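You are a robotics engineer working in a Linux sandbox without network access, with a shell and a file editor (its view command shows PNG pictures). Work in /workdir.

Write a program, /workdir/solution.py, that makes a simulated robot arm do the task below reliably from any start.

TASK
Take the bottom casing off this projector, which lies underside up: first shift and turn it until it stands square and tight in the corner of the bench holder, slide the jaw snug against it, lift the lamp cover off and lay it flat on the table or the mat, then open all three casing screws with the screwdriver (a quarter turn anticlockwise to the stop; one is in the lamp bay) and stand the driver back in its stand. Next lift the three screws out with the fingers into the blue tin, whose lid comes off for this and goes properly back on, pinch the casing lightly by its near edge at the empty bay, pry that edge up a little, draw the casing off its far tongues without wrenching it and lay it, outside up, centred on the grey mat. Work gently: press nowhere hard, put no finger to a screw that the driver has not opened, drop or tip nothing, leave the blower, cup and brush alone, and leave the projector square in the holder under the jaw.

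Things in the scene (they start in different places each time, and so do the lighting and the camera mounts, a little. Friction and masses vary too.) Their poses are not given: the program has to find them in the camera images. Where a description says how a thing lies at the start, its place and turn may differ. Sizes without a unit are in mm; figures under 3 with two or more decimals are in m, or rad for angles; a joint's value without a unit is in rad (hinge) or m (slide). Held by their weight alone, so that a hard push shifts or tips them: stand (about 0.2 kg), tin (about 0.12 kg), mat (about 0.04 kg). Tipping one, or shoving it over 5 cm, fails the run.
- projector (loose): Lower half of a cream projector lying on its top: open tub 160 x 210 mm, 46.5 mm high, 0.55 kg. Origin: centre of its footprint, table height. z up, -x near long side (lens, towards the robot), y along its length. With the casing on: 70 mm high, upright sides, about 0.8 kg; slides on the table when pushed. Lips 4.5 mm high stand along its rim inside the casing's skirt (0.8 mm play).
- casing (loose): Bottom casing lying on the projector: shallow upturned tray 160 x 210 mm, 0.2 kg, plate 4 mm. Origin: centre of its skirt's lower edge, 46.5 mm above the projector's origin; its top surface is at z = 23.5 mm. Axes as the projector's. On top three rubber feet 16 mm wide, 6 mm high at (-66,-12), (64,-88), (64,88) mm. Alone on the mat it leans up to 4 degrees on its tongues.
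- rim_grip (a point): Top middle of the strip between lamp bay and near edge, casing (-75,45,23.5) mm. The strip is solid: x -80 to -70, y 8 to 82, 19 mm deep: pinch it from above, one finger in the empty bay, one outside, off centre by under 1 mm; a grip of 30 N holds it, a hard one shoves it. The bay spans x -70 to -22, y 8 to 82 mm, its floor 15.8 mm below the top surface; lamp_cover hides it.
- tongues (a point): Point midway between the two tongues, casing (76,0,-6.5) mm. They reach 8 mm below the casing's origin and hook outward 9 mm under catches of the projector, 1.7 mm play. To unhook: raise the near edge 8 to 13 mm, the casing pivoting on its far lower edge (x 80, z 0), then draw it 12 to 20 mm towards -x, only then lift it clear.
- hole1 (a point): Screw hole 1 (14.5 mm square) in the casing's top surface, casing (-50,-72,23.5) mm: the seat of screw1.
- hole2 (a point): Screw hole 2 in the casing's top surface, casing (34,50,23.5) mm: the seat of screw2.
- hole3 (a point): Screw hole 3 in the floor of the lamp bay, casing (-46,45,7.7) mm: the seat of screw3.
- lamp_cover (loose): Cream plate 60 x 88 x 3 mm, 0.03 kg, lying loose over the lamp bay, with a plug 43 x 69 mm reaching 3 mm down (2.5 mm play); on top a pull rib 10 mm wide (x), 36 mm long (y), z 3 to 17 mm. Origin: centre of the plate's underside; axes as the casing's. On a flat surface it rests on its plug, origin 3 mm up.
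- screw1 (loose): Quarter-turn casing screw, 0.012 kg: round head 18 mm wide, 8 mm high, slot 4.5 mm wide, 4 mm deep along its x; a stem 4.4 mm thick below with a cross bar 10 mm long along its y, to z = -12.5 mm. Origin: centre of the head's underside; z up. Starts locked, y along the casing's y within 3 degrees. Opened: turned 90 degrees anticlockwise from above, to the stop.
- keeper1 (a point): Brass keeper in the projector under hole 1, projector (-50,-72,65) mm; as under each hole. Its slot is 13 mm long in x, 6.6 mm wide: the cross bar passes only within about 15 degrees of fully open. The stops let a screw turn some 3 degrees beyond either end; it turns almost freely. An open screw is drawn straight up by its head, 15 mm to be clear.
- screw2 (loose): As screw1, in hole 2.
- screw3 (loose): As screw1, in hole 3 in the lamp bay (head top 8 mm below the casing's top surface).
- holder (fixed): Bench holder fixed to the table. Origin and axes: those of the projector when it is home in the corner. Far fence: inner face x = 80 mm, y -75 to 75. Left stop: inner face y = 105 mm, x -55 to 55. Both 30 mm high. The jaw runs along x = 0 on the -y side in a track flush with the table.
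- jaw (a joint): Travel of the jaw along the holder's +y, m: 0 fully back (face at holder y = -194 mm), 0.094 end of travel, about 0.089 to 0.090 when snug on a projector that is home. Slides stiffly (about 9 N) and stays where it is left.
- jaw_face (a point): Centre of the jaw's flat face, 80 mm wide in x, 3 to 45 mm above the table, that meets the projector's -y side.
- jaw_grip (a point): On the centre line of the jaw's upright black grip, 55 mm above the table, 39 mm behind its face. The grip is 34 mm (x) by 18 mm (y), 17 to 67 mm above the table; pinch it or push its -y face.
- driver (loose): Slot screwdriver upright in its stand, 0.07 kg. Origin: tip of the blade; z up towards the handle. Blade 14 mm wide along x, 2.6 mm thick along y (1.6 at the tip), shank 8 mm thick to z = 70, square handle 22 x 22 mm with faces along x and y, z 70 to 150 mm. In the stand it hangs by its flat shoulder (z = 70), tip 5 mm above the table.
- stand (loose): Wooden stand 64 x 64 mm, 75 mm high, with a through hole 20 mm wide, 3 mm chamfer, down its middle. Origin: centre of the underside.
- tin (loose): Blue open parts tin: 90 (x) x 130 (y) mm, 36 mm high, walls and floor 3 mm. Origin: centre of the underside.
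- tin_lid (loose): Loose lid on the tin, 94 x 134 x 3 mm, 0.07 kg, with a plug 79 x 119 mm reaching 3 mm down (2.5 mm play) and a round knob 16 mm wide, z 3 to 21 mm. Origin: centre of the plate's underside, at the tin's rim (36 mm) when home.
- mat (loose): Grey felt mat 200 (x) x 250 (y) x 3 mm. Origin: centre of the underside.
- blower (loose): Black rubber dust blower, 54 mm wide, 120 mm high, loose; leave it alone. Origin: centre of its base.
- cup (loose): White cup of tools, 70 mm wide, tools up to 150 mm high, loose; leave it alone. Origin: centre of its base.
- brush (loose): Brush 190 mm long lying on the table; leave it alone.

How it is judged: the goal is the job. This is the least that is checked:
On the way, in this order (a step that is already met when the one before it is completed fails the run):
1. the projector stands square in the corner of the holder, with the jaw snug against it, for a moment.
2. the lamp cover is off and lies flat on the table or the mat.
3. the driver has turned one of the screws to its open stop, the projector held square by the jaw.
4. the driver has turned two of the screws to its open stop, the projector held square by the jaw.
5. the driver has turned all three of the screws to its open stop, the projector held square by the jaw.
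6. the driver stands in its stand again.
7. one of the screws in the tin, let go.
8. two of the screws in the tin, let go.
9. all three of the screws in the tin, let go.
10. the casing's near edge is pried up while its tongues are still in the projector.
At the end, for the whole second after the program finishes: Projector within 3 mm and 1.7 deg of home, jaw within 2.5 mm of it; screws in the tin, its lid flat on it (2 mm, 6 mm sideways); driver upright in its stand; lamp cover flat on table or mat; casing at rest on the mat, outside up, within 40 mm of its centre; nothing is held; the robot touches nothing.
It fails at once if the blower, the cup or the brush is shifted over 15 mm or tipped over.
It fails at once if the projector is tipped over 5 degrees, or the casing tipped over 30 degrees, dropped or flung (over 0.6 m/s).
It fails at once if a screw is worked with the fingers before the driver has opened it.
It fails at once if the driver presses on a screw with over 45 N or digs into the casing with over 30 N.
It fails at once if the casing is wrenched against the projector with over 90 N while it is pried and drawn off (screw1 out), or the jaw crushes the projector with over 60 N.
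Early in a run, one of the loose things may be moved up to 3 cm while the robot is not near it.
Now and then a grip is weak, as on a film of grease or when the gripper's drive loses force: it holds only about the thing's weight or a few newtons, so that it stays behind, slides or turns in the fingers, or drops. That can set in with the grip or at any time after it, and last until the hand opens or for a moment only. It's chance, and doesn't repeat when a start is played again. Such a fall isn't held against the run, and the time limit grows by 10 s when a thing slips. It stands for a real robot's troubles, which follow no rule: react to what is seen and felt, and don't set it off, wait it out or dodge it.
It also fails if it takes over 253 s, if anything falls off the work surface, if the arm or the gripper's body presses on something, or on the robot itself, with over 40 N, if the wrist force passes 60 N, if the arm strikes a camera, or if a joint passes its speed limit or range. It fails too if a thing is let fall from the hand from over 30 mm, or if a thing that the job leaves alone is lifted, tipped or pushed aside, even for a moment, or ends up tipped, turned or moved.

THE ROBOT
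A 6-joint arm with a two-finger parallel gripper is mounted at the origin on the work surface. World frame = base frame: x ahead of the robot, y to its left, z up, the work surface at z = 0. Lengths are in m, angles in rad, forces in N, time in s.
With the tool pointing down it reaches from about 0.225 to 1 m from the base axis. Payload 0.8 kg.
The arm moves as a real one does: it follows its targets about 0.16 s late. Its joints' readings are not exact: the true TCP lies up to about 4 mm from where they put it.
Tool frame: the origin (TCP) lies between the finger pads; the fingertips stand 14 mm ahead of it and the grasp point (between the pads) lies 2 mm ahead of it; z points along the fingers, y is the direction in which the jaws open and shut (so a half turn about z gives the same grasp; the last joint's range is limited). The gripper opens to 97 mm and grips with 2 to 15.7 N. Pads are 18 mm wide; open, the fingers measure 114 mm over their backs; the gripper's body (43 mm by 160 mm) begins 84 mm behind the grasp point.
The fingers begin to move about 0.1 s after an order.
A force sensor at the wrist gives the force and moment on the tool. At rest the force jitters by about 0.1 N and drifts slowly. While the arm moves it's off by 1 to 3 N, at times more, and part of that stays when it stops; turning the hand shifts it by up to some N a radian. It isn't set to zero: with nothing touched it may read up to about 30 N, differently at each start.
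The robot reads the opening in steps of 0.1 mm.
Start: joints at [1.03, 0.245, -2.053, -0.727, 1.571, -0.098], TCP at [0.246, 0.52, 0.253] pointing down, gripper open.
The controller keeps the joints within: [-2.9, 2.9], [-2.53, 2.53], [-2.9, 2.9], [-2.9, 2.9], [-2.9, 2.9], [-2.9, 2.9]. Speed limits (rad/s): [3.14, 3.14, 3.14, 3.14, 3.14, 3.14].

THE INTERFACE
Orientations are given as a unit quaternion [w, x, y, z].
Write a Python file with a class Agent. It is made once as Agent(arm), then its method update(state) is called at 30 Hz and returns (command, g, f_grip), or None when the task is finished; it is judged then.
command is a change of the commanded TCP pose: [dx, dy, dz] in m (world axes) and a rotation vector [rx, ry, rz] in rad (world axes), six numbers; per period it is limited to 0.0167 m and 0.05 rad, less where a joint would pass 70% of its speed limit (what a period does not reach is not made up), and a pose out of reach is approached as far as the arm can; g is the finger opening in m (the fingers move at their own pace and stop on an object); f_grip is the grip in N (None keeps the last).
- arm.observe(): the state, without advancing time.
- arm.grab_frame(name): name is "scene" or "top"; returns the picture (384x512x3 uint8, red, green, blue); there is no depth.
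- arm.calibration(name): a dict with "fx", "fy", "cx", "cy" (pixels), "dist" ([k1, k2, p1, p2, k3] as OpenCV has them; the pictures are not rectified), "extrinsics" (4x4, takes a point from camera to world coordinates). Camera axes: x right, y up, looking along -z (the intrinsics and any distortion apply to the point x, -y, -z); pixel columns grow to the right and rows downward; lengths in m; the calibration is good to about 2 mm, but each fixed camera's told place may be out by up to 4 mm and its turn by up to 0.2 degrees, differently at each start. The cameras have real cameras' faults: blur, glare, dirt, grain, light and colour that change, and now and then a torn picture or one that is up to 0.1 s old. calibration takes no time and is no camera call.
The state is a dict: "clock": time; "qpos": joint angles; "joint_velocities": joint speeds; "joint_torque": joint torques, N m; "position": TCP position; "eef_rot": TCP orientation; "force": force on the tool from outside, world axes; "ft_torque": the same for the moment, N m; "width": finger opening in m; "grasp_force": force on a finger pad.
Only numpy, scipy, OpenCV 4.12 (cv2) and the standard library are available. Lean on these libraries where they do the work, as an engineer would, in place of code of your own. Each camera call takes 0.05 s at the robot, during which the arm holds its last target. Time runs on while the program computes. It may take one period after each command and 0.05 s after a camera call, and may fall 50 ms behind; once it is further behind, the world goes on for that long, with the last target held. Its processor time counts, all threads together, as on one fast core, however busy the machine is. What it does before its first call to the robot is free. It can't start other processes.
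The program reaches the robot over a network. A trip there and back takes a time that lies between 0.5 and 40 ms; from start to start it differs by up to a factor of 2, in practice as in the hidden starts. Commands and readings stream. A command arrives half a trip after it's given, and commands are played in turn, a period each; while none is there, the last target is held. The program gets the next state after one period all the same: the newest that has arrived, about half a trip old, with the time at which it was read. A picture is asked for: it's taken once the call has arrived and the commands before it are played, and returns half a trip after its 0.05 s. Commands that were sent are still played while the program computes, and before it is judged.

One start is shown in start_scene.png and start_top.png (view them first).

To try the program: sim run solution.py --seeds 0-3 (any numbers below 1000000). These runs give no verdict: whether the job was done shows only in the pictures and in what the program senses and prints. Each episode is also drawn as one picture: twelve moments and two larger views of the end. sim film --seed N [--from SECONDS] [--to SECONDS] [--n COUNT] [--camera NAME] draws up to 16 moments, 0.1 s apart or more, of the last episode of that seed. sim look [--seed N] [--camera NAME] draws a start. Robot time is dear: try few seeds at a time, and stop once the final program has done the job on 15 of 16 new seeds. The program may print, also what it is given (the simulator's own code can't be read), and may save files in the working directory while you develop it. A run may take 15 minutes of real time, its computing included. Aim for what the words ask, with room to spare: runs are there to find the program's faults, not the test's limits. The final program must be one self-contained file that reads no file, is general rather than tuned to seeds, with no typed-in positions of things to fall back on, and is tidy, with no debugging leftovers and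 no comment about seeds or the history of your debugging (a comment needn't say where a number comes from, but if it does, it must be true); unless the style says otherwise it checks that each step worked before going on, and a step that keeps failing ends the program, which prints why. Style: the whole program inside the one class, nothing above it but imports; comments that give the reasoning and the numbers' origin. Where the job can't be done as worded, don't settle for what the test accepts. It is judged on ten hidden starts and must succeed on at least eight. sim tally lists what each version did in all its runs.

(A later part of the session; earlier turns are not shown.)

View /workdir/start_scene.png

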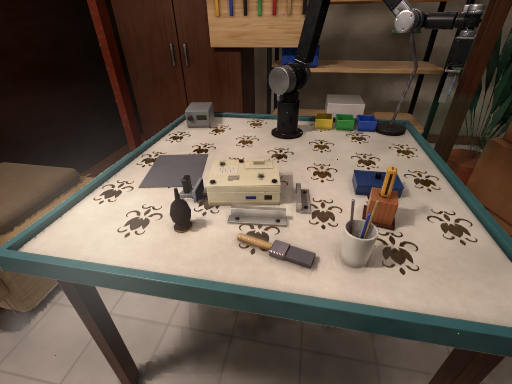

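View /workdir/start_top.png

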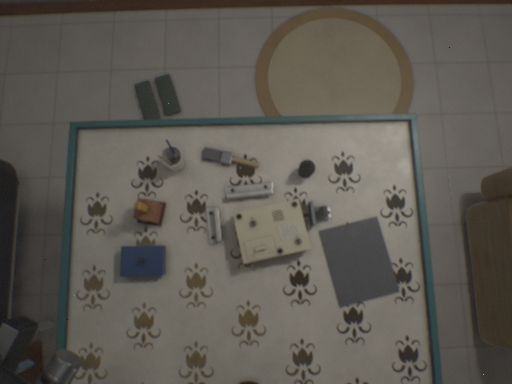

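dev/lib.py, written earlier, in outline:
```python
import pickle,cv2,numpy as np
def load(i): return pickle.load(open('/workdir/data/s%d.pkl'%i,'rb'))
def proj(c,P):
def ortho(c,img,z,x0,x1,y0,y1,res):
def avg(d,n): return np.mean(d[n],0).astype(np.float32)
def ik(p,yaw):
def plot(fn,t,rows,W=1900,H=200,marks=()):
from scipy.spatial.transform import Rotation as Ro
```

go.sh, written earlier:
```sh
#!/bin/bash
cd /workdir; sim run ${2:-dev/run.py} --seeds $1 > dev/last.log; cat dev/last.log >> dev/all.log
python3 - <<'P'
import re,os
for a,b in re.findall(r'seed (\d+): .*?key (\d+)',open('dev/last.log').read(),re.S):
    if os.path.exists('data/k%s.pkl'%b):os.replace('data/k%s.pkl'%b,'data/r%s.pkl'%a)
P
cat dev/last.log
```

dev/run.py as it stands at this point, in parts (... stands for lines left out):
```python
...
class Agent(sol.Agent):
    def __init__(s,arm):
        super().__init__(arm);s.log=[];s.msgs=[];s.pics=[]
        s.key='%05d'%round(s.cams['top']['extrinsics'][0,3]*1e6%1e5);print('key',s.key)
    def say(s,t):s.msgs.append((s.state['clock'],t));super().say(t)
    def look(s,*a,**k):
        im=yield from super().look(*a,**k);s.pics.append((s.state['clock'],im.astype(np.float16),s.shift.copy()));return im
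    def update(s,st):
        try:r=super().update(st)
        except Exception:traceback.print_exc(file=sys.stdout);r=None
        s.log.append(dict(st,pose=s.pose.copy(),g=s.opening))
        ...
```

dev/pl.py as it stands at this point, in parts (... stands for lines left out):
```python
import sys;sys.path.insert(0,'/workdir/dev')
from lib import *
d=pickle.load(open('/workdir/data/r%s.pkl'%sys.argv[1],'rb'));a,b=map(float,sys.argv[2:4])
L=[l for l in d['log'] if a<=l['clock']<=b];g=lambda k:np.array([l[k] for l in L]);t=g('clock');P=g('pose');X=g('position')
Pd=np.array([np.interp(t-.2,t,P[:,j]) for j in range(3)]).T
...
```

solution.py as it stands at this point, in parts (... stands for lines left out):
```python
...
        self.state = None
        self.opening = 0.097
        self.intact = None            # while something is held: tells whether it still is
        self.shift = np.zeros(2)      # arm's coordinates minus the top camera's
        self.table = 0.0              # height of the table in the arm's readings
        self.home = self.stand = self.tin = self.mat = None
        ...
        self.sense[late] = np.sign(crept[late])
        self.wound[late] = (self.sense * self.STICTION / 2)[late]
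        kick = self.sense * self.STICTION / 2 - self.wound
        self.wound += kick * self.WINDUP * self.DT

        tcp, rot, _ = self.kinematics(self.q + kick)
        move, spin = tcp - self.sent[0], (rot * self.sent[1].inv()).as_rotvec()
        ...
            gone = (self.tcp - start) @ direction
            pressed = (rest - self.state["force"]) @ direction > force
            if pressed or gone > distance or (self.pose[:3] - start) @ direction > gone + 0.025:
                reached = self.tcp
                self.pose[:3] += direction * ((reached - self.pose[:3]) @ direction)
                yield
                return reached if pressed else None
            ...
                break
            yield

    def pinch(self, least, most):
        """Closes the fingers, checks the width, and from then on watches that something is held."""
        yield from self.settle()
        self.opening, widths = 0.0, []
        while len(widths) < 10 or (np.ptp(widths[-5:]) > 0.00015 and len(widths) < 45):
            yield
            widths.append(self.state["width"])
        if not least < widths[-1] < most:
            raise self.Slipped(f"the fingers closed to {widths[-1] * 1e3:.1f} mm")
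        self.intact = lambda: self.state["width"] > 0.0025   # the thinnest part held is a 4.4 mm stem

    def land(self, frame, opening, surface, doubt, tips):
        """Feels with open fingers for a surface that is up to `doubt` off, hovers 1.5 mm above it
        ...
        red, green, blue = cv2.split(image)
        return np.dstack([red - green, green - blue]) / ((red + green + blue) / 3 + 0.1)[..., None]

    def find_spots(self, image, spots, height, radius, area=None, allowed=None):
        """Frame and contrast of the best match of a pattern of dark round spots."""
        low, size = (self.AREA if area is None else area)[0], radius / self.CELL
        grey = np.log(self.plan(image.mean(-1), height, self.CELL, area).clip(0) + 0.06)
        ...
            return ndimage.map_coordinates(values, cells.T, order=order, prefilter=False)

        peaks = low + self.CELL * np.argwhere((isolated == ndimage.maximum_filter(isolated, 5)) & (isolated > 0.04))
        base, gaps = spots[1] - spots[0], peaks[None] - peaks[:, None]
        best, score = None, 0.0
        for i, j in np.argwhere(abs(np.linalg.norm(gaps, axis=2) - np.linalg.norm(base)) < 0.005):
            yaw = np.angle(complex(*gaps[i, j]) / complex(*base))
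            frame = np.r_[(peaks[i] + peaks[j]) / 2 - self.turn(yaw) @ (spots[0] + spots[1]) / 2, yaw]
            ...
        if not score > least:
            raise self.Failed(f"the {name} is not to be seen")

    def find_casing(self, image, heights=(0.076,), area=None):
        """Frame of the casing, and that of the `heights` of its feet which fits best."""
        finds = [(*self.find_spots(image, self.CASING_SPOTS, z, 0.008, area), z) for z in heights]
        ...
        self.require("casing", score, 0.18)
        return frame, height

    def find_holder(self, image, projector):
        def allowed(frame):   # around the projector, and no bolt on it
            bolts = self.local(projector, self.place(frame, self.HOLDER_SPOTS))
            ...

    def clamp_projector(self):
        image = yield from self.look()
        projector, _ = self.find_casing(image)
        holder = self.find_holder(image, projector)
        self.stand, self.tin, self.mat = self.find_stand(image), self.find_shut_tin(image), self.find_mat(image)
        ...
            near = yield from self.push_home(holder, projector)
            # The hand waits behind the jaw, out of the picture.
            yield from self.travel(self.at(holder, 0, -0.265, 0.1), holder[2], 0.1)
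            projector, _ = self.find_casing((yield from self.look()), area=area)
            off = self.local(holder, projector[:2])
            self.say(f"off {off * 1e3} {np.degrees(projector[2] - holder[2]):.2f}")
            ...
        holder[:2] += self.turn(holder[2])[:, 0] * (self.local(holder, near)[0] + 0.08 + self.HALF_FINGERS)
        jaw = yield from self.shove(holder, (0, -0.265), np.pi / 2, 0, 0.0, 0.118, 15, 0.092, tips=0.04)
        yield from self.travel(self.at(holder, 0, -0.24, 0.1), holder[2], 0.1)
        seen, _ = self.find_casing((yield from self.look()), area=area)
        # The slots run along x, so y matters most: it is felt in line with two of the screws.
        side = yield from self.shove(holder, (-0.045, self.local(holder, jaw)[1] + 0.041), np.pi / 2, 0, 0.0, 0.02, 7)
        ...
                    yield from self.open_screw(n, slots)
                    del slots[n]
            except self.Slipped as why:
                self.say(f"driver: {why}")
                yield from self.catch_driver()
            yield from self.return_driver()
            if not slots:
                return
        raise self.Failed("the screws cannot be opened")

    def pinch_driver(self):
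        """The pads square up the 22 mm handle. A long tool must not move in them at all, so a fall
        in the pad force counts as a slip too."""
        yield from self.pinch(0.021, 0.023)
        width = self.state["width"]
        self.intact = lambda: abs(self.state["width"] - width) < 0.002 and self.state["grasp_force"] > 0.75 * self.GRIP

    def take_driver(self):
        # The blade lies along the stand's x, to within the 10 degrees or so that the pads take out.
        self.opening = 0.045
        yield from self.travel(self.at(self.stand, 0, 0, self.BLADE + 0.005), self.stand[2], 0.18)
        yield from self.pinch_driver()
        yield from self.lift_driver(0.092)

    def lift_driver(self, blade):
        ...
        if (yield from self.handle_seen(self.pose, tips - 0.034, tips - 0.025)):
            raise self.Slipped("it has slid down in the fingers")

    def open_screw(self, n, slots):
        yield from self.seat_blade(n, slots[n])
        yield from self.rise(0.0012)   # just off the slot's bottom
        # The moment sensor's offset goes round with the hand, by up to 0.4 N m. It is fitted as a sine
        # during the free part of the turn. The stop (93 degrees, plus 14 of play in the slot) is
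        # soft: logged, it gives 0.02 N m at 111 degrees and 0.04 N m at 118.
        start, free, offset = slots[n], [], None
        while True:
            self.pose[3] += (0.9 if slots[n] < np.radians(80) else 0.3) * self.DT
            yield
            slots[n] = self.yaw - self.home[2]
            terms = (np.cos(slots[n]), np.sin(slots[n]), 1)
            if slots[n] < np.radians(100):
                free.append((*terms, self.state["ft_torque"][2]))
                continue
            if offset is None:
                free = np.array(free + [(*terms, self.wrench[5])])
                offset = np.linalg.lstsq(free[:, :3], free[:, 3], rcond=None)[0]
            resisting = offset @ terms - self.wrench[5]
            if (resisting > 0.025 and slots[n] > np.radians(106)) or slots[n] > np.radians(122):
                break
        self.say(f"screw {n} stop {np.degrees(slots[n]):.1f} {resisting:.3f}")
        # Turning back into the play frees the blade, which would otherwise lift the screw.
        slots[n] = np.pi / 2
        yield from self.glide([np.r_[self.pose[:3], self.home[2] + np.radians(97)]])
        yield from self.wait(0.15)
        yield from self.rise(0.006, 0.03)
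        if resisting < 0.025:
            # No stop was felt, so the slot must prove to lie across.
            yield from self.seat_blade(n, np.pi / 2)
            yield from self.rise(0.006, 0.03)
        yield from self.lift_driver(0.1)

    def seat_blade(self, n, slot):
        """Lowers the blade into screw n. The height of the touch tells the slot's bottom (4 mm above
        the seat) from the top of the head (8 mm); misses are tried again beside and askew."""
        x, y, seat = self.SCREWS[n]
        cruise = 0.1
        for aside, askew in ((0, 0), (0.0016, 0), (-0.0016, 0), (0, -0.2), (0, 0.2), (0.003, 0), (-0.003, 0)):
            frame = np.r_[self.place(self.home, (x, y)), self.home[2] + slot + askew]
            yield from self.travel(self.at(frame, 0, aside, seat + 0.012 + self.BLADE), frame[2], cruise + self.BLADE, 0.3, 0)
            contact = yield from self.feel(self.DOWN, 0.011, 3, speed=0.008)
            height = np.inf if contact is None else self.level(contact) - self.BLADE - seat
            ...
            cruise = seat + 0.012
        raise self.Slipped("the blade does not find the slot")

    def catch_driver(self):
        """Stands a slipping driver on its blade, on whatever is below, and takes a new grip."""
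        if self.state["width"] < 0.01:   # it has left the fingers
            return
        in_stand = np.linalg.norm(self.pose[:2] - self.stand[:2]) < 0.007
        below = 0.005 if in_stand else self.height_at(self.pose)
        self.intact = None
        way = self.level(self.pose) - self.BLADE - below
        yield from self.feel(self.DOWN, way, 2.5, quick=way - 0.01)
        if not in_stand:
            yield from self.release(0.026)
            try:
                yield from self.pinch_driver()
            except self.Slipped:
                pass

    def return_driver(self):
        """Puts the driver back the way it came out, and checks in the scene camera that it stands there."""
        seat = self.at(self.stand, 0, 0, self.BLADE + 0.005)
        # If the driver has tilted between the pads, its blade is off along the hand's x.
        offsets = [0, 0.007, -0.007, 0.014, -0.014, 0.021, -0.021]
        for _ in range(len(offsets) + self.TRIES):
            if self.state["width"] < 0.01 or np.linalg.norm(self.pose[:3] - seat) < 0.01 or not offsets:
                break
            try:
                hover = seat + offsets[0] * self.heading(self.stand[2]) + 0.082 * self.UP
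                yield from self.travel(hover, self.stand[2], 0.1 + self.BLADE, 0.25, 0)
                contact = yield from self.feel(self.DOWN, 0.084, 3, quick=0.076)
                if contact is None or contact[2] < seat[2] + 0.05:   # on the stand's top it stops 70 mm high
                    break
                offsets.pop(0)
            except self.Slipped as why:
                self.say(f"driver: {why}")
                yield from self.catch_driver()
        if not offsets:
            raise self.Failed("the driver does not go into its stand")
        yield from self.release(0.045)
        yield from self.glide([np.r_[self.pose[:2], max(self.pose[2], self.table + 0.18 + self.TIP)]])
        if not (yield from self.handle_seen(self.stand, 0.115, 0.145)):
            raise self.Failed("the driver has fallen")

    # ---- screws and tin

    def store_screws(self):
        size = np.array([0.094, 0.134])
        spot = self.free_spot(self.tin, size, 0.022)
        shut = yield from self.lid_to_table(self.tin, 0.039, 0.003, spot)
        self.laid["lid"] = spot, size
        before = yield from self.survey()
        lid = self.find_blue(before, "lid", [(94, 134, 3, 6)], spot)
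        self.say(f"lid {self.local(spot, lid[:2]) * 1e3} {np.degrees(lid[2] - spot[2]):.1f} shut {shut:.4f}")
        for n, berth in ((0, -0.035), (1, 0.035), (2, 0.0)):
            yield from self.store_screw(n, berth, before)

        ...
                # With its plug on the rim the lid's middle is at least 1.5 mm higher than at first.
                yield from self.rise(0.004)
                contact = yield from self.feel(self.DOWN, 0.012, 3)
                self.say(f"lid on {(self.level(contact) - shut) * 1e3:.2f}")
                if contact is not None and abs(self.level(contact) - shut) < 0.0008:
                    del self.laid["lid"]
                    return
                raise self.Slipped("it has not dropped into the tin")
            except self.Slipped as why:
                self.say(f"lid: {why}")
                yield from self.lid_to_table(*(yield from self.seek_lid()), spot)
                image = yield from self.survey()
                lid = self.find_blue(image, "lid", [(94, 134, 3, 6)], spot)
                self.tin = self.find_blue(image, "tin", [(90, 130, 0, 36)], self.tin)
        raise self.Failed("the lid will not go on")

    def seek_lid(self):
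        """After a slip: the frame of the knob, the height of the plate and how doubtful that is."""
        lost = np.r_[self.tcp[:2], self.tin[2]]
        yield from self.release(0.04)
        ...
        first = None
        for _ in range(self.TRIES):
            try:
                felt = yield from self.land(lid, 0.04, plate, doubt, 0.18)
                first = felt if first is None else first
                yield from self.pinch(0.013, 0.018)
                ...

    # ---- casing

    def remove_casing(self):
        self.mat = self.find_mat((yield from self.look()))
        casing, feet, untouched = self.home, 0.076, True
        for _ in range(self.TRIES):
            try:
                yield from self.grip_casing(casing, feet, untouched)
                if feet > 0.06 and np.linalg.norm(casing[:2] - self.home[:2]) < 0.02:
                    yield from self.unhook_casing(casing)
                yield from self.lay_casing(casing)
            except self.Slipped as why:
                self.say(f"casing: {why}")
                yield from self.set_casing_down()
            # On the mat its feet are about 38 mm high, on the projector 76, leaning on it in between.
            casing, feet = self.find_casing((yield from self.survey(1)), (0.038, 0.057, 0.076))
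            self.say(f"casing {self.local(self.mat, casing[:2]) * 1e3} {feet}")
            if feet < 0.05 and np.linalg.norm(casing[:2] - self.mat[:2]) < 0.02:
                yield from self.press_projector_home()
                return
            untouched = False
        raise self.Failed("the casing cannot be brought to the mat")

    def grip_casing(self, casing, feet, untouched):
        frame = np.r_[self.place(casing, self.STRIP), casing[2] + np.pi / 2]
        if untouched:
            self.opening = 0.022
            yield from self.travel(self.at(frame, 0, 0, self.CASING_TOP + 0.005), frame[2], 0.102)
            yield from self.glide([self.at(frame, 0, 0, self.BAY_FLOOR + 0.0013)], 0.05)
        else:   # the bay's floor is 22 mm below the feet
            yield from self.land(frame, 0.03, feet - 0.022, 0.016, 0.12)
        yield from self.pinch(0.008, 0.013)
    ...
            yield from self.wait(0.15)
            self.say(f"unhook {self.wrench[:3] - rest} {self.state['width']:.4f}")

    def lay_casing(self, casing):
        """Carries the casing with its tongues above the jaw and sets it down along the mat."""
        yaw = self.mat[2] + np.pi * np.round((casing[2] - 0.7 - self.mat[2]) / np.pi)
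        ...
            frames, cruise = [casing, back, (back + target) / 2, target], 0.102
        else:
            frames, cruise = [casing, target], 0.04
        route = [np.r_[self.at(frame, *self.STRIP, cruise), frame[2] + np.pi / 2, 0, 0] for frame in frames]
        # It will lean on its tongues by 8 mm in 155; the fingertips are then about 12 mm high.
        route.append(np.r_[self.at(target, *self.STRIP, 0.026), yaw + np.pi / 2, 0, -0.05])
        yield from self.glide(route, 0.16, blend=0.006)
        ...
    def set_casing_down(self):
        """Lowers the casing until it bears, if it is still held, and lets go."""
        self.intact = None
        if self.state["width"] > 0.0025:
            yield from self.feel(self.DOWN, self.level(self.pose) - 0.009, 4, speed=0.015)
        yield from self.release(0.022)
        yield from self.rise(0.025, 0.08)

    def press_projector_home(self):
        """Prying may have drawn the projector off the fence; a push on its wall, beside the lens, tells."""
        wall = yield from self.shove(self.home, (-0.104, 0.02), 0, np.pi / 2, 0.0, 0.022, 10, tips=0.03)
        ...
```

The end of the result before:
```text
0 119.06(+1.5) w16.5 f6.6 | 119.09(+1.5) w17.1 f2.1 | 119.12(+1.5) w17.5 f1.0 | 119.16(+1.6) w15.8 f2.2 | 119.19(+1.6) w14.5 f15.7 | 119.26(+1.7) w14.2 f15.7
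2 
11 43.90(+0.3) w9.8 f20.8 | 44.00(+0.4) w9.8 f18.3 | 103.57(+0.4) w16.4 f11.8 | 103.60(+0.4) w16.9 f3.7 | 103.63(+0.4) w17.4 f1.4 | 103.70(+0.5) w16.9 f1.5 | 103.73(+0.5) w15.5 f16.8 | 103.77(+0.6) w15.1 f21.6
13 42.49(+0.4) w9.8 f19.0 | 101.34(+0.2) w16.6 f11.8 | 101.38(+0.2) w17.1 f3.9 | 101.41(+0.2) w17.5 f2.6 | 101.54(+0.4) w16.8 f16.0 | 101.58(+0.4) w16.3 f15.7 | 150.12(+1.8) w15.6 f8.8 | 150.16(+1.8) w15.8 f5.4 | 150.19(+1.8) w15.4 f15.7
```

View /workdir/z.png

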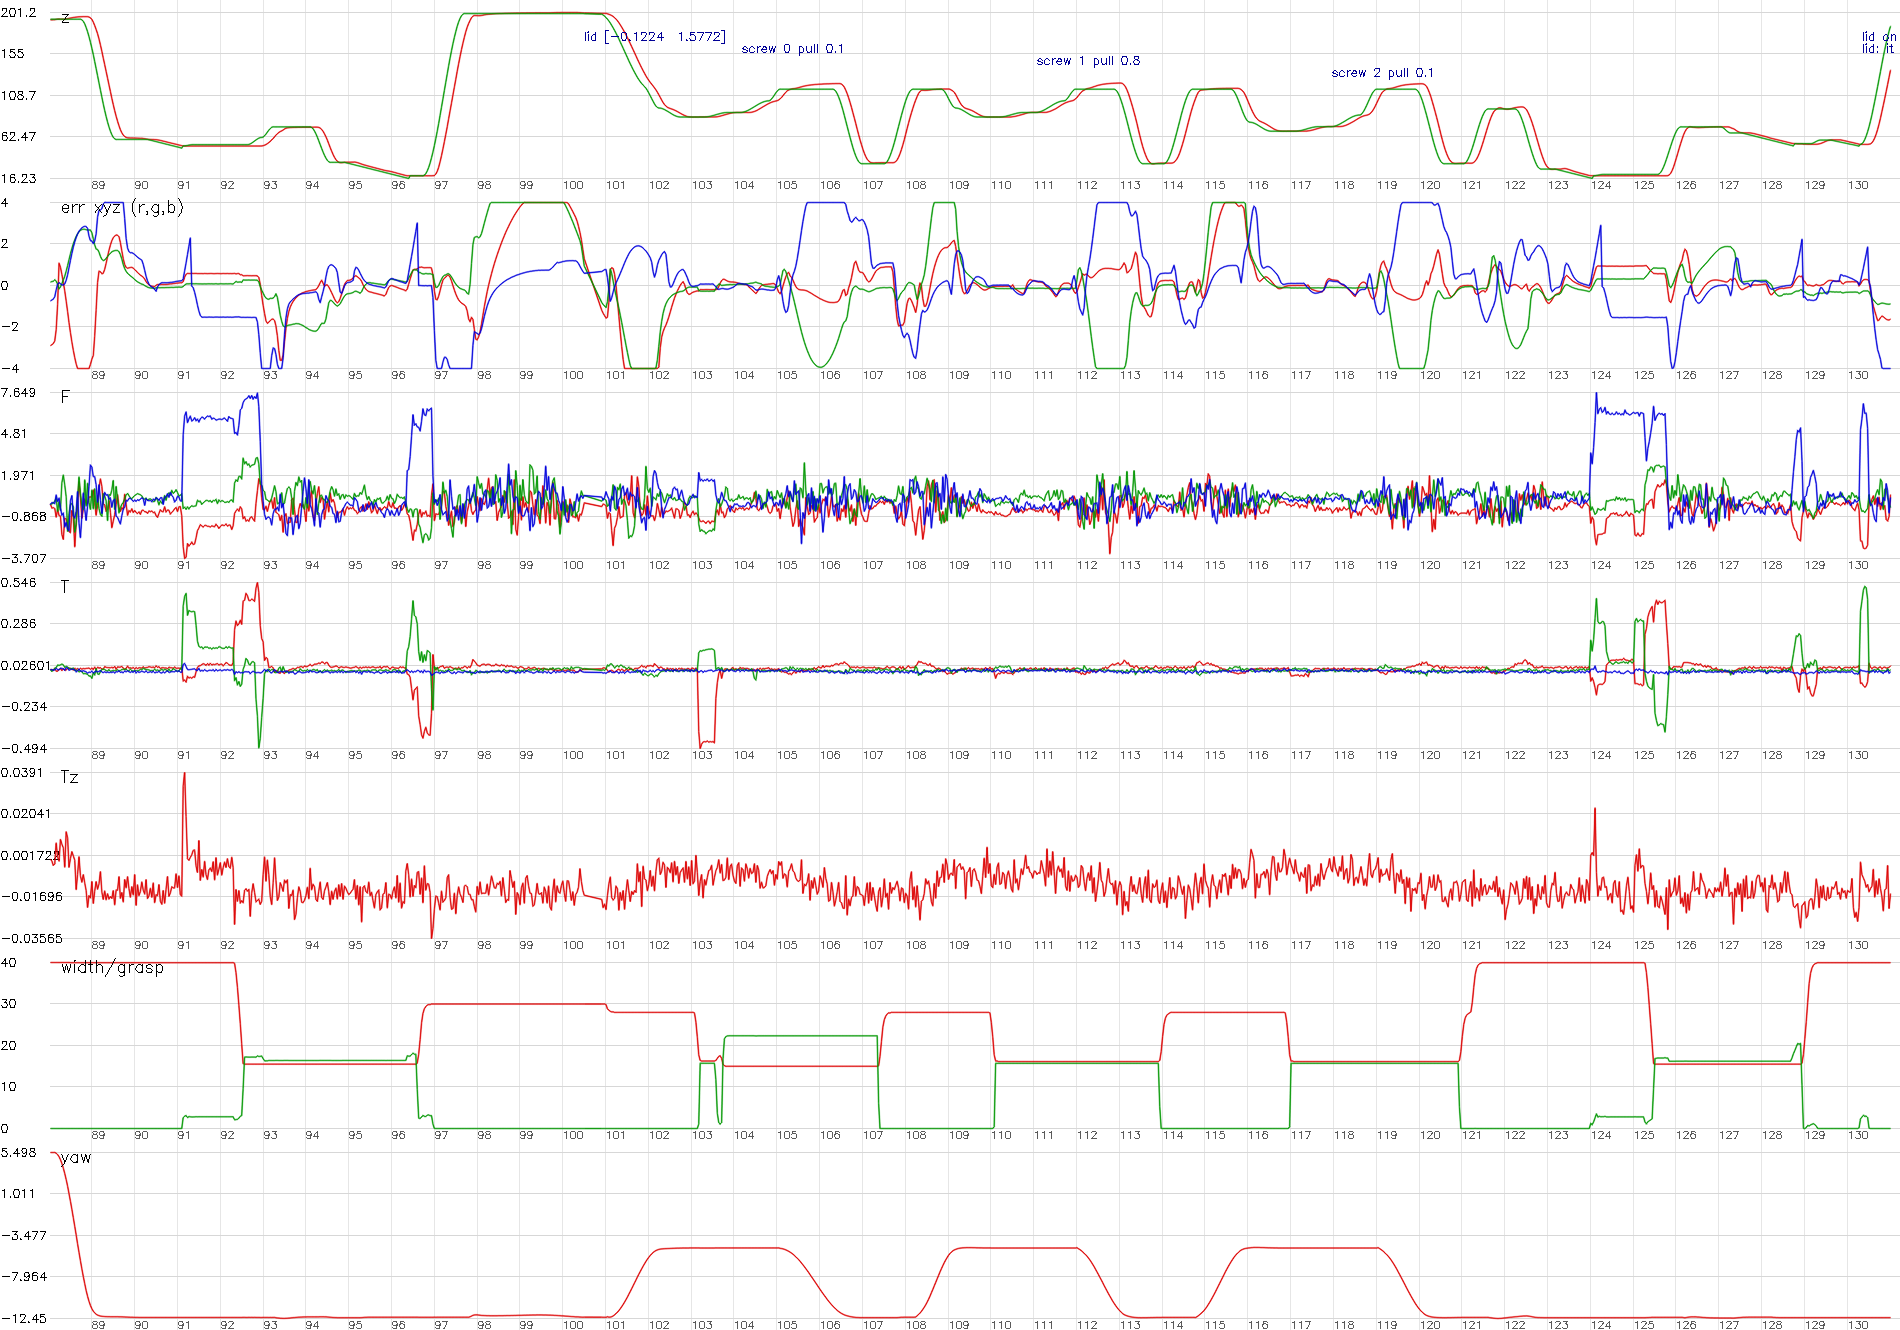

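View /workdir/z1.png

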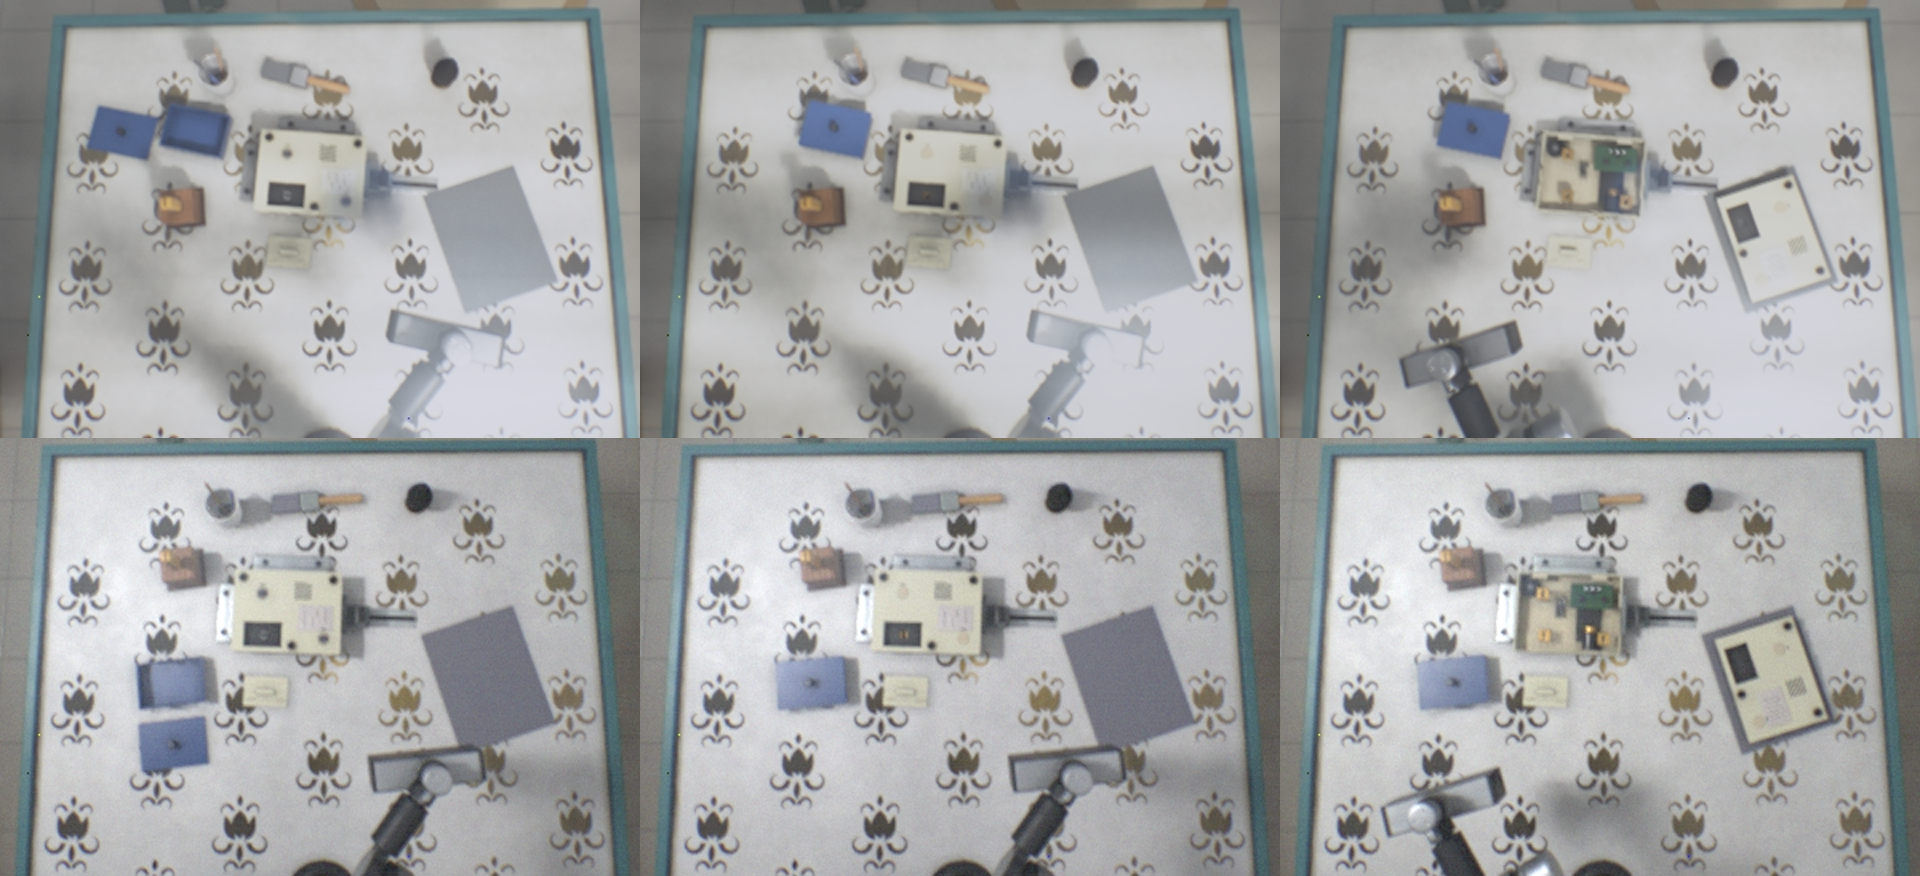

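```bash
cd /workdir; python3 - <<'E'
s=open('solution.py').read()
def rep(a,b,n=1):
    global s
    assert s.count(a)>=1,a
    s=s.replace(a,b)
def between(a,b,new):
    global s
    i=s.index(a);j=s.index(b,i);s=s[:i]+new+s[j:]
rep("""        self.wound += kick * self.WINDUP * self.DT
""","""        # The integrators stand still while the tool presses on something, so the kick must last.
        if self.pressing is None or not self.pressing():
            self.pressing = None
            self.wound += kick * self.WINDUP * self.DT
""")
rep("""        self.shift = np.zeros(2) ""","""        self.pressing = None          # just after a touch: tells whether the tool still bears on it
        self.shift = np.zeros(2) """)
rep("""                reached = self.tcp
""","""                reached, until = self.tcp, self.state["clock"] + 1.0
                self.pressing = lambda: (rest - self.state["force"]) @ direction > 1.5 and self.state["clock"] < until
""")
rep("""    def pinch(self, least, most):
        \"\"\"Closes the fingers, checks the width, and from then on watches that something is held.\"\"\"
""","""    def pinch(self, least, most):
        \"\"\"Closes the fingers, checks the width, and from then on watches that something is held.\"\"\"
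        self.intact = None
""")
rep("""        self.intact = lambda: self.state["width"] > 0.0025   # the thinnest part held is a 4.4 mm stem
""","""        self.intact = self.holding

    def holding(self):
        return self.state["width"] > 0.0025   # the thinnest part held is a 4.4 mm stem

    def firm(self):
        \"\"\"A sound grip reads within a newton of what is asked; the weak ones met read half or less.\"\"\"
        return self.state["grasp_force"] > 0.8 * self.GRIP
""")
# casing search
rep("def find_spots(self, image, spots, height, radius, area=None, allowed=None):\n        \"\"\"Frame and contrast of the best match of a pattern of dark round spots.\"\"\"",
    "def find_spots(self, image, spots, height, radius, area=None, allowed=None, slack=0):\n        \"\"\"Frame and contrast of the best match of a pattern of dark round spots, each of which may be\n        `slack` cells out of place.\"\"\"")
rep("""        base, gaps = spots[1]""","""        isolated = ndimage.maximum_filter(isolated, 2 * slack + 1)
        base, gaps = spots[1]""")
between("    def find_casing(","    def find_holder",'''    def find_projector(self, image, area=None):
        frame, score = self.find_spots(image, self.CASING_SPOTS, 0.076, 0.008, area)
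        self.require("projector", score, 0.2)
        return frame

    def find_casing(self, image):
        """Frame of the casing without its screws, and the rough height of its feet: 38 mm on the
        mat, 76 on the projector, 92 on top of the keepers, in between when it leans."""
        area = np.array([self.AREA[0], self.home[:2] + (0.14, 0.2)])

        def outside_up(frame):   # the dark bay must be there too, with the bright label's side opposite
            bay, plate = (self.plan(image.mean(-1), 0.05, 0.005, self.place(frame, p) + [(-0.01, -0.01), (0.011, 0.011)])
                          for p in ((-0.046, 0.045), (0, 0)))
            return np.median(bay) < 0.75 * np.median(plate)

        frame, score = self.find_spots(image, self.CASING_SPOTS[:3], 0.06, 0.008, area, outside_up, slack=3)
        self.say(f"casing score {score:.2f}")
        self.require("casing", score, 0.2)
        reach = (abs(self.local(self.home, frame[:2])) / (0.08, 0.105)).max()
        feet = 0.08 if reach < 0.8 else 0.058 if reach < 2 else 0.038
        return self.find_spots(image, self.CASING_SPOTS[:3], feet, 0.008, frame[:2] + [(-0.15, -0.15), (0.15, 0.15)],
                               outside_up, slack=3)[0], feet

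''')
rep("projector, _ = self.find_casing(image)","projector = self.find_projector(image)")
rep("projector, _ = self.find_casing((yield from self.look()), area=area)","projector = self.find_projector((yield from self.look()), area)")
rep("seen, _ = self.find_casing((yield from self.look()), area=area)","seen = self.find_projector((yield from self.look()), area)")
rep("np.linalg.norm(base)) < 0.005)","np.linalg.norm(base)) < 0.005 + slack * self.CELL)")
# driver
rep("""                self.say(f"driver: {why}")
                yield from self.catch_driver()
            yield from self.return_driver()
""","""                self.say(f"driver: {why}")
            yield from self.return_driver(slipped=bool(slots))
""")
between("    def pinch_driver","    def take_driver",'''    def watch_driver(self):
        """A long tool must not move in the fingers at all, so a weak grip counts as a slip."""
        self.intact = lambda: self.firm() and 0.021 < self.state["width"] < 0.024

''')
rep("""        yield from self.pinch_driver()
        yield from self.lift_driver(0.092)""","""        yield from self.pinch(0.021, 0.023)
        self.watch_driver()
        yield from self.lift_driver(0.092)""")
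between("    def open_screw(self","    def seat_blade",'''    def open_screw(self, n, slots):
        yield from self.seat_blade(n, slots[n])
        yield from self.rise(0.0012)   # just off the slot's bottom
        try:
            stopped = yield from self.turn_to_stop()
        finally:
            # The slot trails the blade by up to 14 degrees of play (1.6 x 14 mm in 4.5 mm).
            slots[n] = np.clip(self.yaw - self.home[2] - 0.2, slots[n], np.pi / 2)
        # Turning back into the play frees the blade, which would otherwise lift the screw.
        yield from self.glide([np.r_[self.pose[:3], self.home[2] + np.radians(97)]])
        yield from self.wait(0.15)
        yield from self.rise(0.006, 0.03)
        if not stopped:   # then the slot must prove to lie across
            yield from self.seat_blade(n, np.pi / 2)
            yield from self.rise(0.006, 0.03)
        yield from self.lift_driver(0.1)

    def turn_to_stop(self):
        """Turns anticlockwise and returns whether the stop was felt.

        The stop (93 degrees, plus the play) is soft: logged, it gives 0.02 N m at 111 degrees and
        0.04 at 118. The moment sensor's offset goes round with the hand by up to 0.4 N m, so it is
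        fitted as a sine during the free part of the turn."""
        free, offset = [], None
        while True:
            angle = self.yaw - self.home[2]
            terms = (np.cos(angle), np.sin(angle), 1)
            if angle < np.radians(100) or not free:
                free.append((*terms, self.state["ft_torque"][2]))
            else:
                if offset is None:
                    offset = np.linalg.lstsq(np.array(free)[:, :3], np.array(free)[:, 3], rcond=0.01)[0]
                if angle > np.radians(106) and offset @ terms - self.wrench[5] > 0.025:
                    self.say(f"stop {np.degrees(angle):.1f}")
                    return True
                if angle > np.radians(122):
                    return False
            self.pose[3] += (0.9 if angle < np.radians(80) else 0.3) * self.DT
            yield

''')
between("    def catch_driver","    # ---- screws and tin",'''    def catch_driver(self):
        """Renews a grip that stays weak: stands the driver on its blade, on whatever is below, and
        opens the fingers just enough to pinch it again."""
        yield from self.wait(0.2)
        if self.holding() and not self.firm():
            way = self.level(self.pose) - self.BLADE - self.height_at(self.pose)
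            yield from self.feel(self.DOWN, way, 2.5, quick=way - 0.01)
            yield from self.release(0.026)
            yield from self.pinch(0.021, 0.032)
        self.watch_driver()

    def return_driver(self, slipped):
        """Puts the driver back the way it came out, and checks in the scene camera that it stands there."""
        seat = self.at(self.stand, 0, 0, self.BLADE + 0.005)
        # If it has tilted between the pads, its blade is off along the hand's x.
        offsets, over = [0, 0.007, -0.007, 0.014, -0.014, 0.021, -0.021], False
        for _ in range(len(offsets) + self.TRIES):
            if not self.holding():
                break
            goal = seat + offsets[0] * self.heading(self.stand[2])
            over = np.linalg.norm(self.pose[:2] - goal[:2]) < 0.002
            try:
                if not over:
                    if slipped:
                        yield from self.catch_driver()
                    # After a slip the blade may hang as much lower as the handle is long.
                    blade = 0.15 if slipped else 0.087
                    yield from self.travel(np.r_[goal[:2], seat[2] + blade - 0.005], self.stand[2],
                                           max(blade, 0.1) + self.BLADE, 0.25, 0)
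                self.intact = None   # above the hole, a slip only takes it where it belongs
                way = self.pose[2] - seat[2]
                contact = yield from self.feel(self.DOWN, way + 0.002, 3, *((0, 0.025) if slipped else (way - 0.006,)))
                if contact is None or contact[2] < seat[2] + 0.062:   # on the stand's top it stops 70 mm high or more
                    break
                offsets.append(offsets.pop(0))
                slipped = True
            except self.Slipped as why:
                self.say(f"driver: {why}")
                slipped = True
        else:
            raise self.Failed("the driver does not go into its stand")
        yield from self.release(0.045)
        yield from self.glide([np.r_[self.pose[:2], max(self.pose[2], self.table + 0.18 + self.TIP)]])
        if not (yield from self.handle_seen(self.stand, 0.115, 0.145)):
            raise self.Failed("the driver has fallen")

''')
# lid
rep("""        for n, berth in ((0, -0.035)""","""        # Going back the way it came is surer than two camera fits, unless it has plainly moved.
        if np.linalg.norm(lid[:2] - spot[:2]) < 0.003 and abs(lid[2] - spot[2]) < 0.04:
            lid = spot
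        for n, berth in ((0, -0.035)""")
between("""                self.say(f"lid on""","        raise self.Failed(\"the lid will not","""                if contact is not None and abs(self.level(contact) - shut) < 0.0008:
                    del self.laid["lid"]
                    return
                self.say("lid: it has not dropped into the tin")
                astray = self.tin, 0.041, 0.004
            except self.Slipped as why:
                self.say(f"lid: {why}")
                astray = yield from self.seek_lid()
            # It is laid flat on the table, where its turn can be seen, and both are measured anew.
            yield from self.lid_to_table(*astray, spot)
            image = yield from self.survey()
            lid = self.find_blue(image, "lid", [(94, 134, 3, 6)], spot)
            self.tin = self.find_blue(image, "tin", [(90, 130, 0, 36)], self.tin)
""")
rep("""                felt = yield from self.land(lid, 0.04, plate, doubt, 0.18)""","""                nearby = np.linalg.norm(self.pose[:2] - lid[:2]) < 0.01
                felt = yield from self.land(lid, 0.04, plate, doubt, 0 if nearby else 0.18)""")
# casing
between("    def remove_casing","    def grip_casing",'''    def remove_casing(self):
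        self.mat = self.find_mat((yield from self.look()))
        casing, feet = self.home, None
        for _ in range(self.TRIES):
            try:
                yield from self.grip_casing(casing, feet)
                if casing is self.home:
                    yield from self.unhook_casing()
                yield from self.lay_casing(casing)
            except self.Slipped as why:
                self.say(f"casing: {why}")
                yield from self.set_casing_down()
            casing, feet = self.find_casing((yield from self.survey(1)))
            self.say(f"casing {self.local(self.mat, casing[:2]) * 1e3} {self.local(self.home, casing[:2]) * 1e3} {casing[2] - self.home[2]:.2f} {feet}")
            if np.linalg.norm(casing[:2] - self.mat[:2]) < 0.02:
                break
            if np.linalg.norm(casing[:2] - self.home[:2]) < 0.02:
                # It may still be hooked, so it is pushed back onto the projector for a fresh start.
                yield from self.press_projector_home(0.035)
                casing = self.home
        else:
            raise self.Failed("the casing cannot be brought to the mat")
        if abs((yield from self.press_projector_home(0.015))) > 0.0025:
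            raise self.Failed("the projector is no longer at the fence")
        yield from self.rise(0.08)
        yield from self.wait(0.3)

''')
between("    def grip_casing","    def lay_casing",'''    def grip_casing(self, casing, feet):
        """Pinches the strip as deep as the bay allows. With the `feet`'s rough height given, it has
        been disturbed and the bay's floor, 22 mm below them, is felt for."""
        frame = np.r_[self.place(casing, self.STRIP), casing[2] + np.pi / 2]
        if feet is None:
            self.opening = 0.022
            yield from self.travel(self.at(frame, 0, 0, self.CASING_TOP + 0.005), frame[2], 0.102)
            yield from self.glide([self.at(frame, 0, 0, self.BAY_FLOOR + 0.0013)], 0.05)
        else:
            yield from self.land(frame, 0.032, feet - 0.022, 0.026, 0.12)
        yield from self.pinch(0.008, 0.02)

    def snag_guard(self):
        """A test for `glide`: is the casing caught? Logged, it takes under 2 N along the table and
        3 N upward when free, and the fingers keep their width."""
        rest, width = self.wrench[:3], self.state["width"]

        def snagged():
            pull = self.wrench[:3] - rest
            return np.linalg.norm(pull[:2]) > 4 or pull[2] < -5.5 or self.state["width"] > width + 0.0008
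        return snagged

    def unhook_casing(self):
        """Pries the near edge up 10.5 mm about the far lower edge, draws it 12.5 mm and lifts it clear."""
        self.intact = self.firm   # if the edge fell back unnoticed, the draw would pull the projector along
        tilt, pivot = np.arcsin(0.0105 / 0.16), np.array([0.08, 0.0465])
        x, z = pivot + self.turn(-tilt) @ ((self.STRIP[0], self.pose[2] - self.table) - pivot)
        snagged = self.snag_guard()
        # Keeper 2 stands close behind one tongue and catches it after a longer draw. So the draw is
        # short, the far end goes up first, and the casing eases forward once the hooks are out.
        for draw, lift, roll, speed in ((0, 0, tilt, 0.015), (0.0125, 0, tilt, 0.02), (0.0125, 0.004, 0, 0.01),
                                        (0.0085, 0.009, 0, 0.015), (0.0085, 0.034, 0, 0.04)):
            goal = self.at(self.home, x - draw, self.STRIP[1], z + lift - self.TIP)
            if not (yield from self.glide([np.r_[goal, self.pose[3], 0, roll]], speed, guard=snagged)):
                raise self.Slipped("it snags on the projector")
            yield from self.wait(0.15)
        self.intact = self.holding

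''')
rep("""        route = [np.r_[self.at(frame, *self.STRIP, cruise), frame[2] + np.pi / 2, 0, 0] for frame in frames]
""","""        if casing is not self.home:
            if not (yield from self.glide([self.pose[:3] + 0.03 * self.UP], 0.03, guard=self.snag_guard())):
                raise self.Slipped("it snags")
            cruise = max(cruise, self.level(self.pose))
        route = [np.r_[self.at(frame, *self.STRIP, cruise), frame[2] + np.pi / 2, 0, 0] for frame in frames]
""")
rep("""        if self.state["width"] > 0.0025:
            yield from self.feel(self.DOWN, self.level(self.pose) - 0.009""","""        if self.holding():
            yield from self.feel(self.DOWN, self.level(self.pose) - 0.009""")
i=s.index("    def press_projector_home")
s=s[:i]+'''    def press_projector_home(self, room):
        """Pushes on the near wall, beside the lens, from `room` away; returns how far from home it stops."""
        wall = -0.08 - self.HALF_FINGERS
        stop = yield from self.shove(self.home, (wall - room, 0.02), 0, np.pi / 2, 0.0, room + 0.006, 10, tips=0.03)
        return self.local(self.home, stop)[0] - wall
'''
open('solution.py','w').write(s)

s=open('dev/run.py').read()
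rep("    def update(s,st):\n","""    def pinch(s,a,b):
        yield from super().pinch(a,b)
        name={(.008,.013):'cover',(.021,.023):'driver',(.013,.018):'lid',(.004,.024):'screw',(.008,.02):'casing'}.get((a,b),'x')
        s.cnt[name]=s.cnt.get(name,0)+1
        for nm,k,delay,kind,dur in s.inj:
            if nm==name and k==s.cnt[name]:s.plan_=[s.state['clock']+delay,kind,dur,None]
    def update(s,st):
        r=s.update2(st)
        p=s.plan_
        if r is not None and p and st['clock']>=p[0]:
            if p[3] is None:p[3]=st['width'];s.say('INJECT %s %s'%(p[1],p[2]))
            p[2]-=1
            if p[2]<0 or r[1]>0:s.plan_=None
            elif p[1]=='open':r=(r[0],p[3]+.003,r[2])
            else:r=(r[0],r[1],2.0)
        return r
    def update2(s,st):
""")
rep("print('key',s.key)","print('key',s.key)\n        import json;s.inj=json.load(open('/workdir/dev/inj.json')).get(s.key,[]);s.cnt={};s.plan_=None")
open('dev/run.py','w').write(s)
E
cat > dev/inj.py <<'E'
import sys,json;sys.path.insert(0,'/workdir/dev')
from lib import *
json.dump({'%05d'%round(load(k)['cal']['top']['extrinsics'][0,3]*1e6%1e5):v for k,v in eval(sys.argv[1]).items()},open('/workdir/dev/inj.json','w'))
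E
cat > dev/fk.py <<'E'
import sys;sys.path.insert(0,'/workdir/dev');sys.path.insert(0,'/workdir')
from lib import *
import solution
np.set_printoptions(precision=4,suppress=True)
def agent(s):
    d=pickle.load(open('/workdir/data/r%s.pkl'%s,'rb'))
    class A:
        def calibration(s,n):return d['cal'][n]
    a=solution.Agent(A());a.say=print;a.home=d['home'];a.shift=d['pics'][-1][2];return a,d
pic=lambda d,t:min(d['pics'],key=lambda p:abs(p[0]-t))[1].astype(np.float32)
E
python3 - <<'E'
import sys,time;sys.path.insert(0,'dev')
from fk import *
for s in(0,2,11,13):
    a,d=agent(s);t=time.time();print(a.find_casing(pic(d,300)),a.find_casing(pic(d,100)),a.home,time.time()-t)
E
python3 dev/inj.py "{4:[('cover',1,1.3,'open',8),('driver',1,0.6,'open',4),('screw',1,2.6,'open',8)],5:[('driver',1,3.0,'weak',999),('lid',1,1.3,'open',8),('casing',1,1.6,'open',5)],7:[('cover',1,1.9,'open',8),('driver',1,6.5,'open',3),('casing',1,6.0,'open',8)],8:[('screw',1,3.3,'open',8),('screw',2,1.4,'open',8),('lid',2,1.0,'open',8),('casing',1,7.5,'open',8)]}"; time dev/go.sh 4,5,7,8
```

```text
casing score 0.78
casing score 0.49
(array([ 0.4771, -0.4062, -1.3242]), 0.038) (array([ 0.6128, -0.0314, -0.0992]), 0.08) [ 0.6133 -0.0315 -0.0979] 106.1849422454834
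casing score 0.86
casing score 0.90
(array([ 0.4929, -0.3145, -1.289 ]), 0.038) (array([ 0.5367,  0.0338, -0.0782]), 0.08) [ 0.537   0.0337 -0.0811] 134.1263234615326
casing score 0.45
casing score 0.60
(array([ 0.4397, -0.3304, -1.2723]), 0.038) (array([ 0.566 ,  0.0272, -0.0822]), 0.08) [ 0.5669  0.0274 -0.0843] 113.05924367904663
casing score 0.76
casing score 0.66
(array([ 0.4234, -0.3375, -1.286 ]), 0.038) (array([ 0.5564,  0.0622, -0.0435]), 0.08) [ 0.5567  0.0624 -0.0437] 110.28230595588684
seed 4: ran (69.71 s, 0.69 s of it while the program computed)
  peaks (forces smoothed over 0.04 s; joint_speed as a share of its limit): {'wrist_N': 21.52, 'joint_speed': 0.53}
  printed:
    key 06320
      23.8 s  off [-1.0361  0.2409] -0.64
      36.1 s  gap 0.5 shift [6.4219 0.1383] yaw -0.02
      38.8 s  the projector is home under the jaw
      44.8 s  INJECT open 8
      45.4 s  lamp cover: it has moved in the fingers or left them
      48.0 s  cover score 0.054 [0.495  0.015  0.6598]
      52.2 s  lamp cover: nothing was felt where it should lie
      54.7 s  cover score 0.054 [0.495  0.015  0.6598]
      58.9 s  lamp cover: nothing was felt where it should lie
      61.3 s  cover score 0.053 [0.495  0.015  0.6598]
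      65.5 s  lamp cover: nothing was felt where it should lie
      68.0 s  cover score 0.054 [0.495  0.015  0.6598]
      68.0 s  giving up: the lamp cover cannot be taken off
seed 5: ran (175.57 s, 0.9 s of it while the program computed)
  peaks (forces smoothed over 0.04 s; joint_speed as a share of its limit): {'wrist_N': 21.27, 'joint_speed': 0.56}
  printed:
    key 14589
      21.3 s  off [-26.4252  -0.4696] -0.70
      41.4 s  off [-1.411  -0.6936] -0.76
      53.4 s  gap 0.7 shift [ 4.4877 -1.3994] yaw 0.02
      56.1 s  the projector is home under the jaw
      64.7 s  the lamp cover lies on the table
      72.5 s  handle share 0.00
      74.2 s  INJECT weak 999
      74.2 s  driver: it has moved in the fingers or left them
      86.3 s  handle share 0.40
      89.7 s  handle share 0.00
      92.6 s  screw 1 blade 4.04
      99.3 s  screw 1 blade 7.98
     101.3 s  screw 1 blade 7.96
     103.2 s  screw 1 blade 7.96
     104.7 s  screw 1 blade 7.97
     106.8 s  screw 1 blade 8.00
     108.2 s  screw 1 blade 7.99
     109.8 s  screw 1 blade 7.96
     109.8 s  driver: the blade does not find the slot
     119.9 s  handle share 0.42
     123.2 s  handle share 0.00
     126.3 s  screw 1 blade 7.97
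     128.2 s  screw 1 blade 8.03
     130.2 s  screw 1 blade 7.96
     131.6 s  screw 1 blade 7.98
     133.7 s  screw 1 blade 8.01
     135.2 s  screw 1 blade 8.05
     136.8 s  screw 1 blade 8.03
     136.8 s  driver: the blade does not find the slot
     146.8 s  handle share 0.45
     150.1 s  handle share 0.00
     153.3 s  screw 1 blade 7.98
     155.2 s  screw 1 blade 8.04
     157.1 s  screw 1 blade 7.98
     158.6 s  screw 1 blade 7.99
     160.7 s  screw 1 blade 8.01
     162.2 s  screw 1 blade 8.00
     163.8 s  screw 1 blade 8.00
     163.8 s  driver: the blade does not find the slot
     173.9 s  handle share 0.37
     173.9 s  giving up: the screws cannot be opened
seed 7: ran (68.6 s, 0.69 s of it while the program computed)
  peaks (forces smoothed over 0.04 s; joint_speed as a share of its limit): {'wrist_N': 22.83, 'joint_speed': 0.52}
  printed:
    key 02974
      23.2 s  off [-1.3558  0.25  ] -0.43
      35.4 s  gap 0.5 shift [5.1089 0.5506] yaw -0.02
      38.0 s  the projector is home under the jaw
      44.6 s  INJECT open 8
      45.1 s  lamp cover: it has moved in the fingers or left them
      47.7 s  cover score 0.055 [ 0.47   -0.01   -1.5548]
      51.8 s  lamp cover: nothing was felt where it should lie
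      54.1 s  cover score 0.056 [ 0.47   -0.01   -1.5548]
      58.2 s  lamp cover: nothing was felt where it should lie
      60.5 s  cover score 0.055 [ 0.47   -0.01   -1.5548]
      64.6 s  lamp cover: nothing was felt where it should lie
      66.9 s  cover score 0.054 [ 0.47   -0.01   -1.5548]
      66.9 s  giving up: the lamp cover cannot be taken off
seed 8: ran (145.32 s, 0.79 s of it while the program computed)
  peaks (forces smoothed over 0.04 s; joint_speed as a share of its limit): {'wrist_N': 20.33, 'joint_speed': 0.67}
  printed:
    key 36633
      23.9 s  off [-0.1379  0.2575] -0.58
      36.1 s  gap 0.5 shift [2.3935 0.2394] yaw -0.00
      38.7 s  the projector is home under the jaw
      47.5 s  the lamp cover lies on the table
      53.7 s  driver: it has moved in the fingers or left them
      55.4 s  handle share 0.38
      58.7 s  handle share 0.00
      61.6 s  screw 1 blade 4.00
      68.3 s  screw 1 blade 8.00
      70.2 s  screw 1 blade 8.02
      72.1 s  screw 1 blade 7.96
      73.5 s  screw 1 blade 8.03
      75.6 s  screw 1 blade 8.00
      77.0 s  screw 1 blade 7.98
      78.6 s  screw 1 blade 8.00
      78.6 s  driver: the blade does not find the slot
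      88.9 s  handle share 0.38
      92.2 s  handle share 0.00
      95.5 s  screw 1 blade 8.02
      97.5 s  screw 1 blade 8.01
      99.4 s  screw 1 blade 7.94
     100.8 s  screw 1 blade 8.02
     102.9 s  screw 1 blade 7.99
     104.2 s  screw 1 blade 8.04
     105.8 s  screw 1 blade 7.94
     105.8 s  driver: the blade does not find the slot
     116.2 s  handle share 0.36
     119.5 s  handle share 0.00
     122.9 s  screw 1 blade 7.87
     124.8 s  screw 1 blade 7.95
     126.7 s  screw 1 blade 7.87
     128.2 s  screw 1 blade 7.88
     130.3 s  screw 1 blade 7.86
     131.7 s  screw 1 blade 7.90
     133.4 s  screw 1 blade 7.84
     133.4 s  driver: the blade does not find the slot
     143.7 s  handle share 0.36
     143.7 s  giving up: the screws cannot be opened
seed 4 drawn, picture: /workdir/pics/film_32_4.png
seed 5 drawn, picture: /workdir/pics/film_32_5.png
seed 7 drawn, picture: /workdir/pics/film_32_7.png
seed 8 drawn, picture: /workdir/pics/film_32_8.png
4 run

real	6m24.395s
user	0m0.070s
sys	0m0.060s
```

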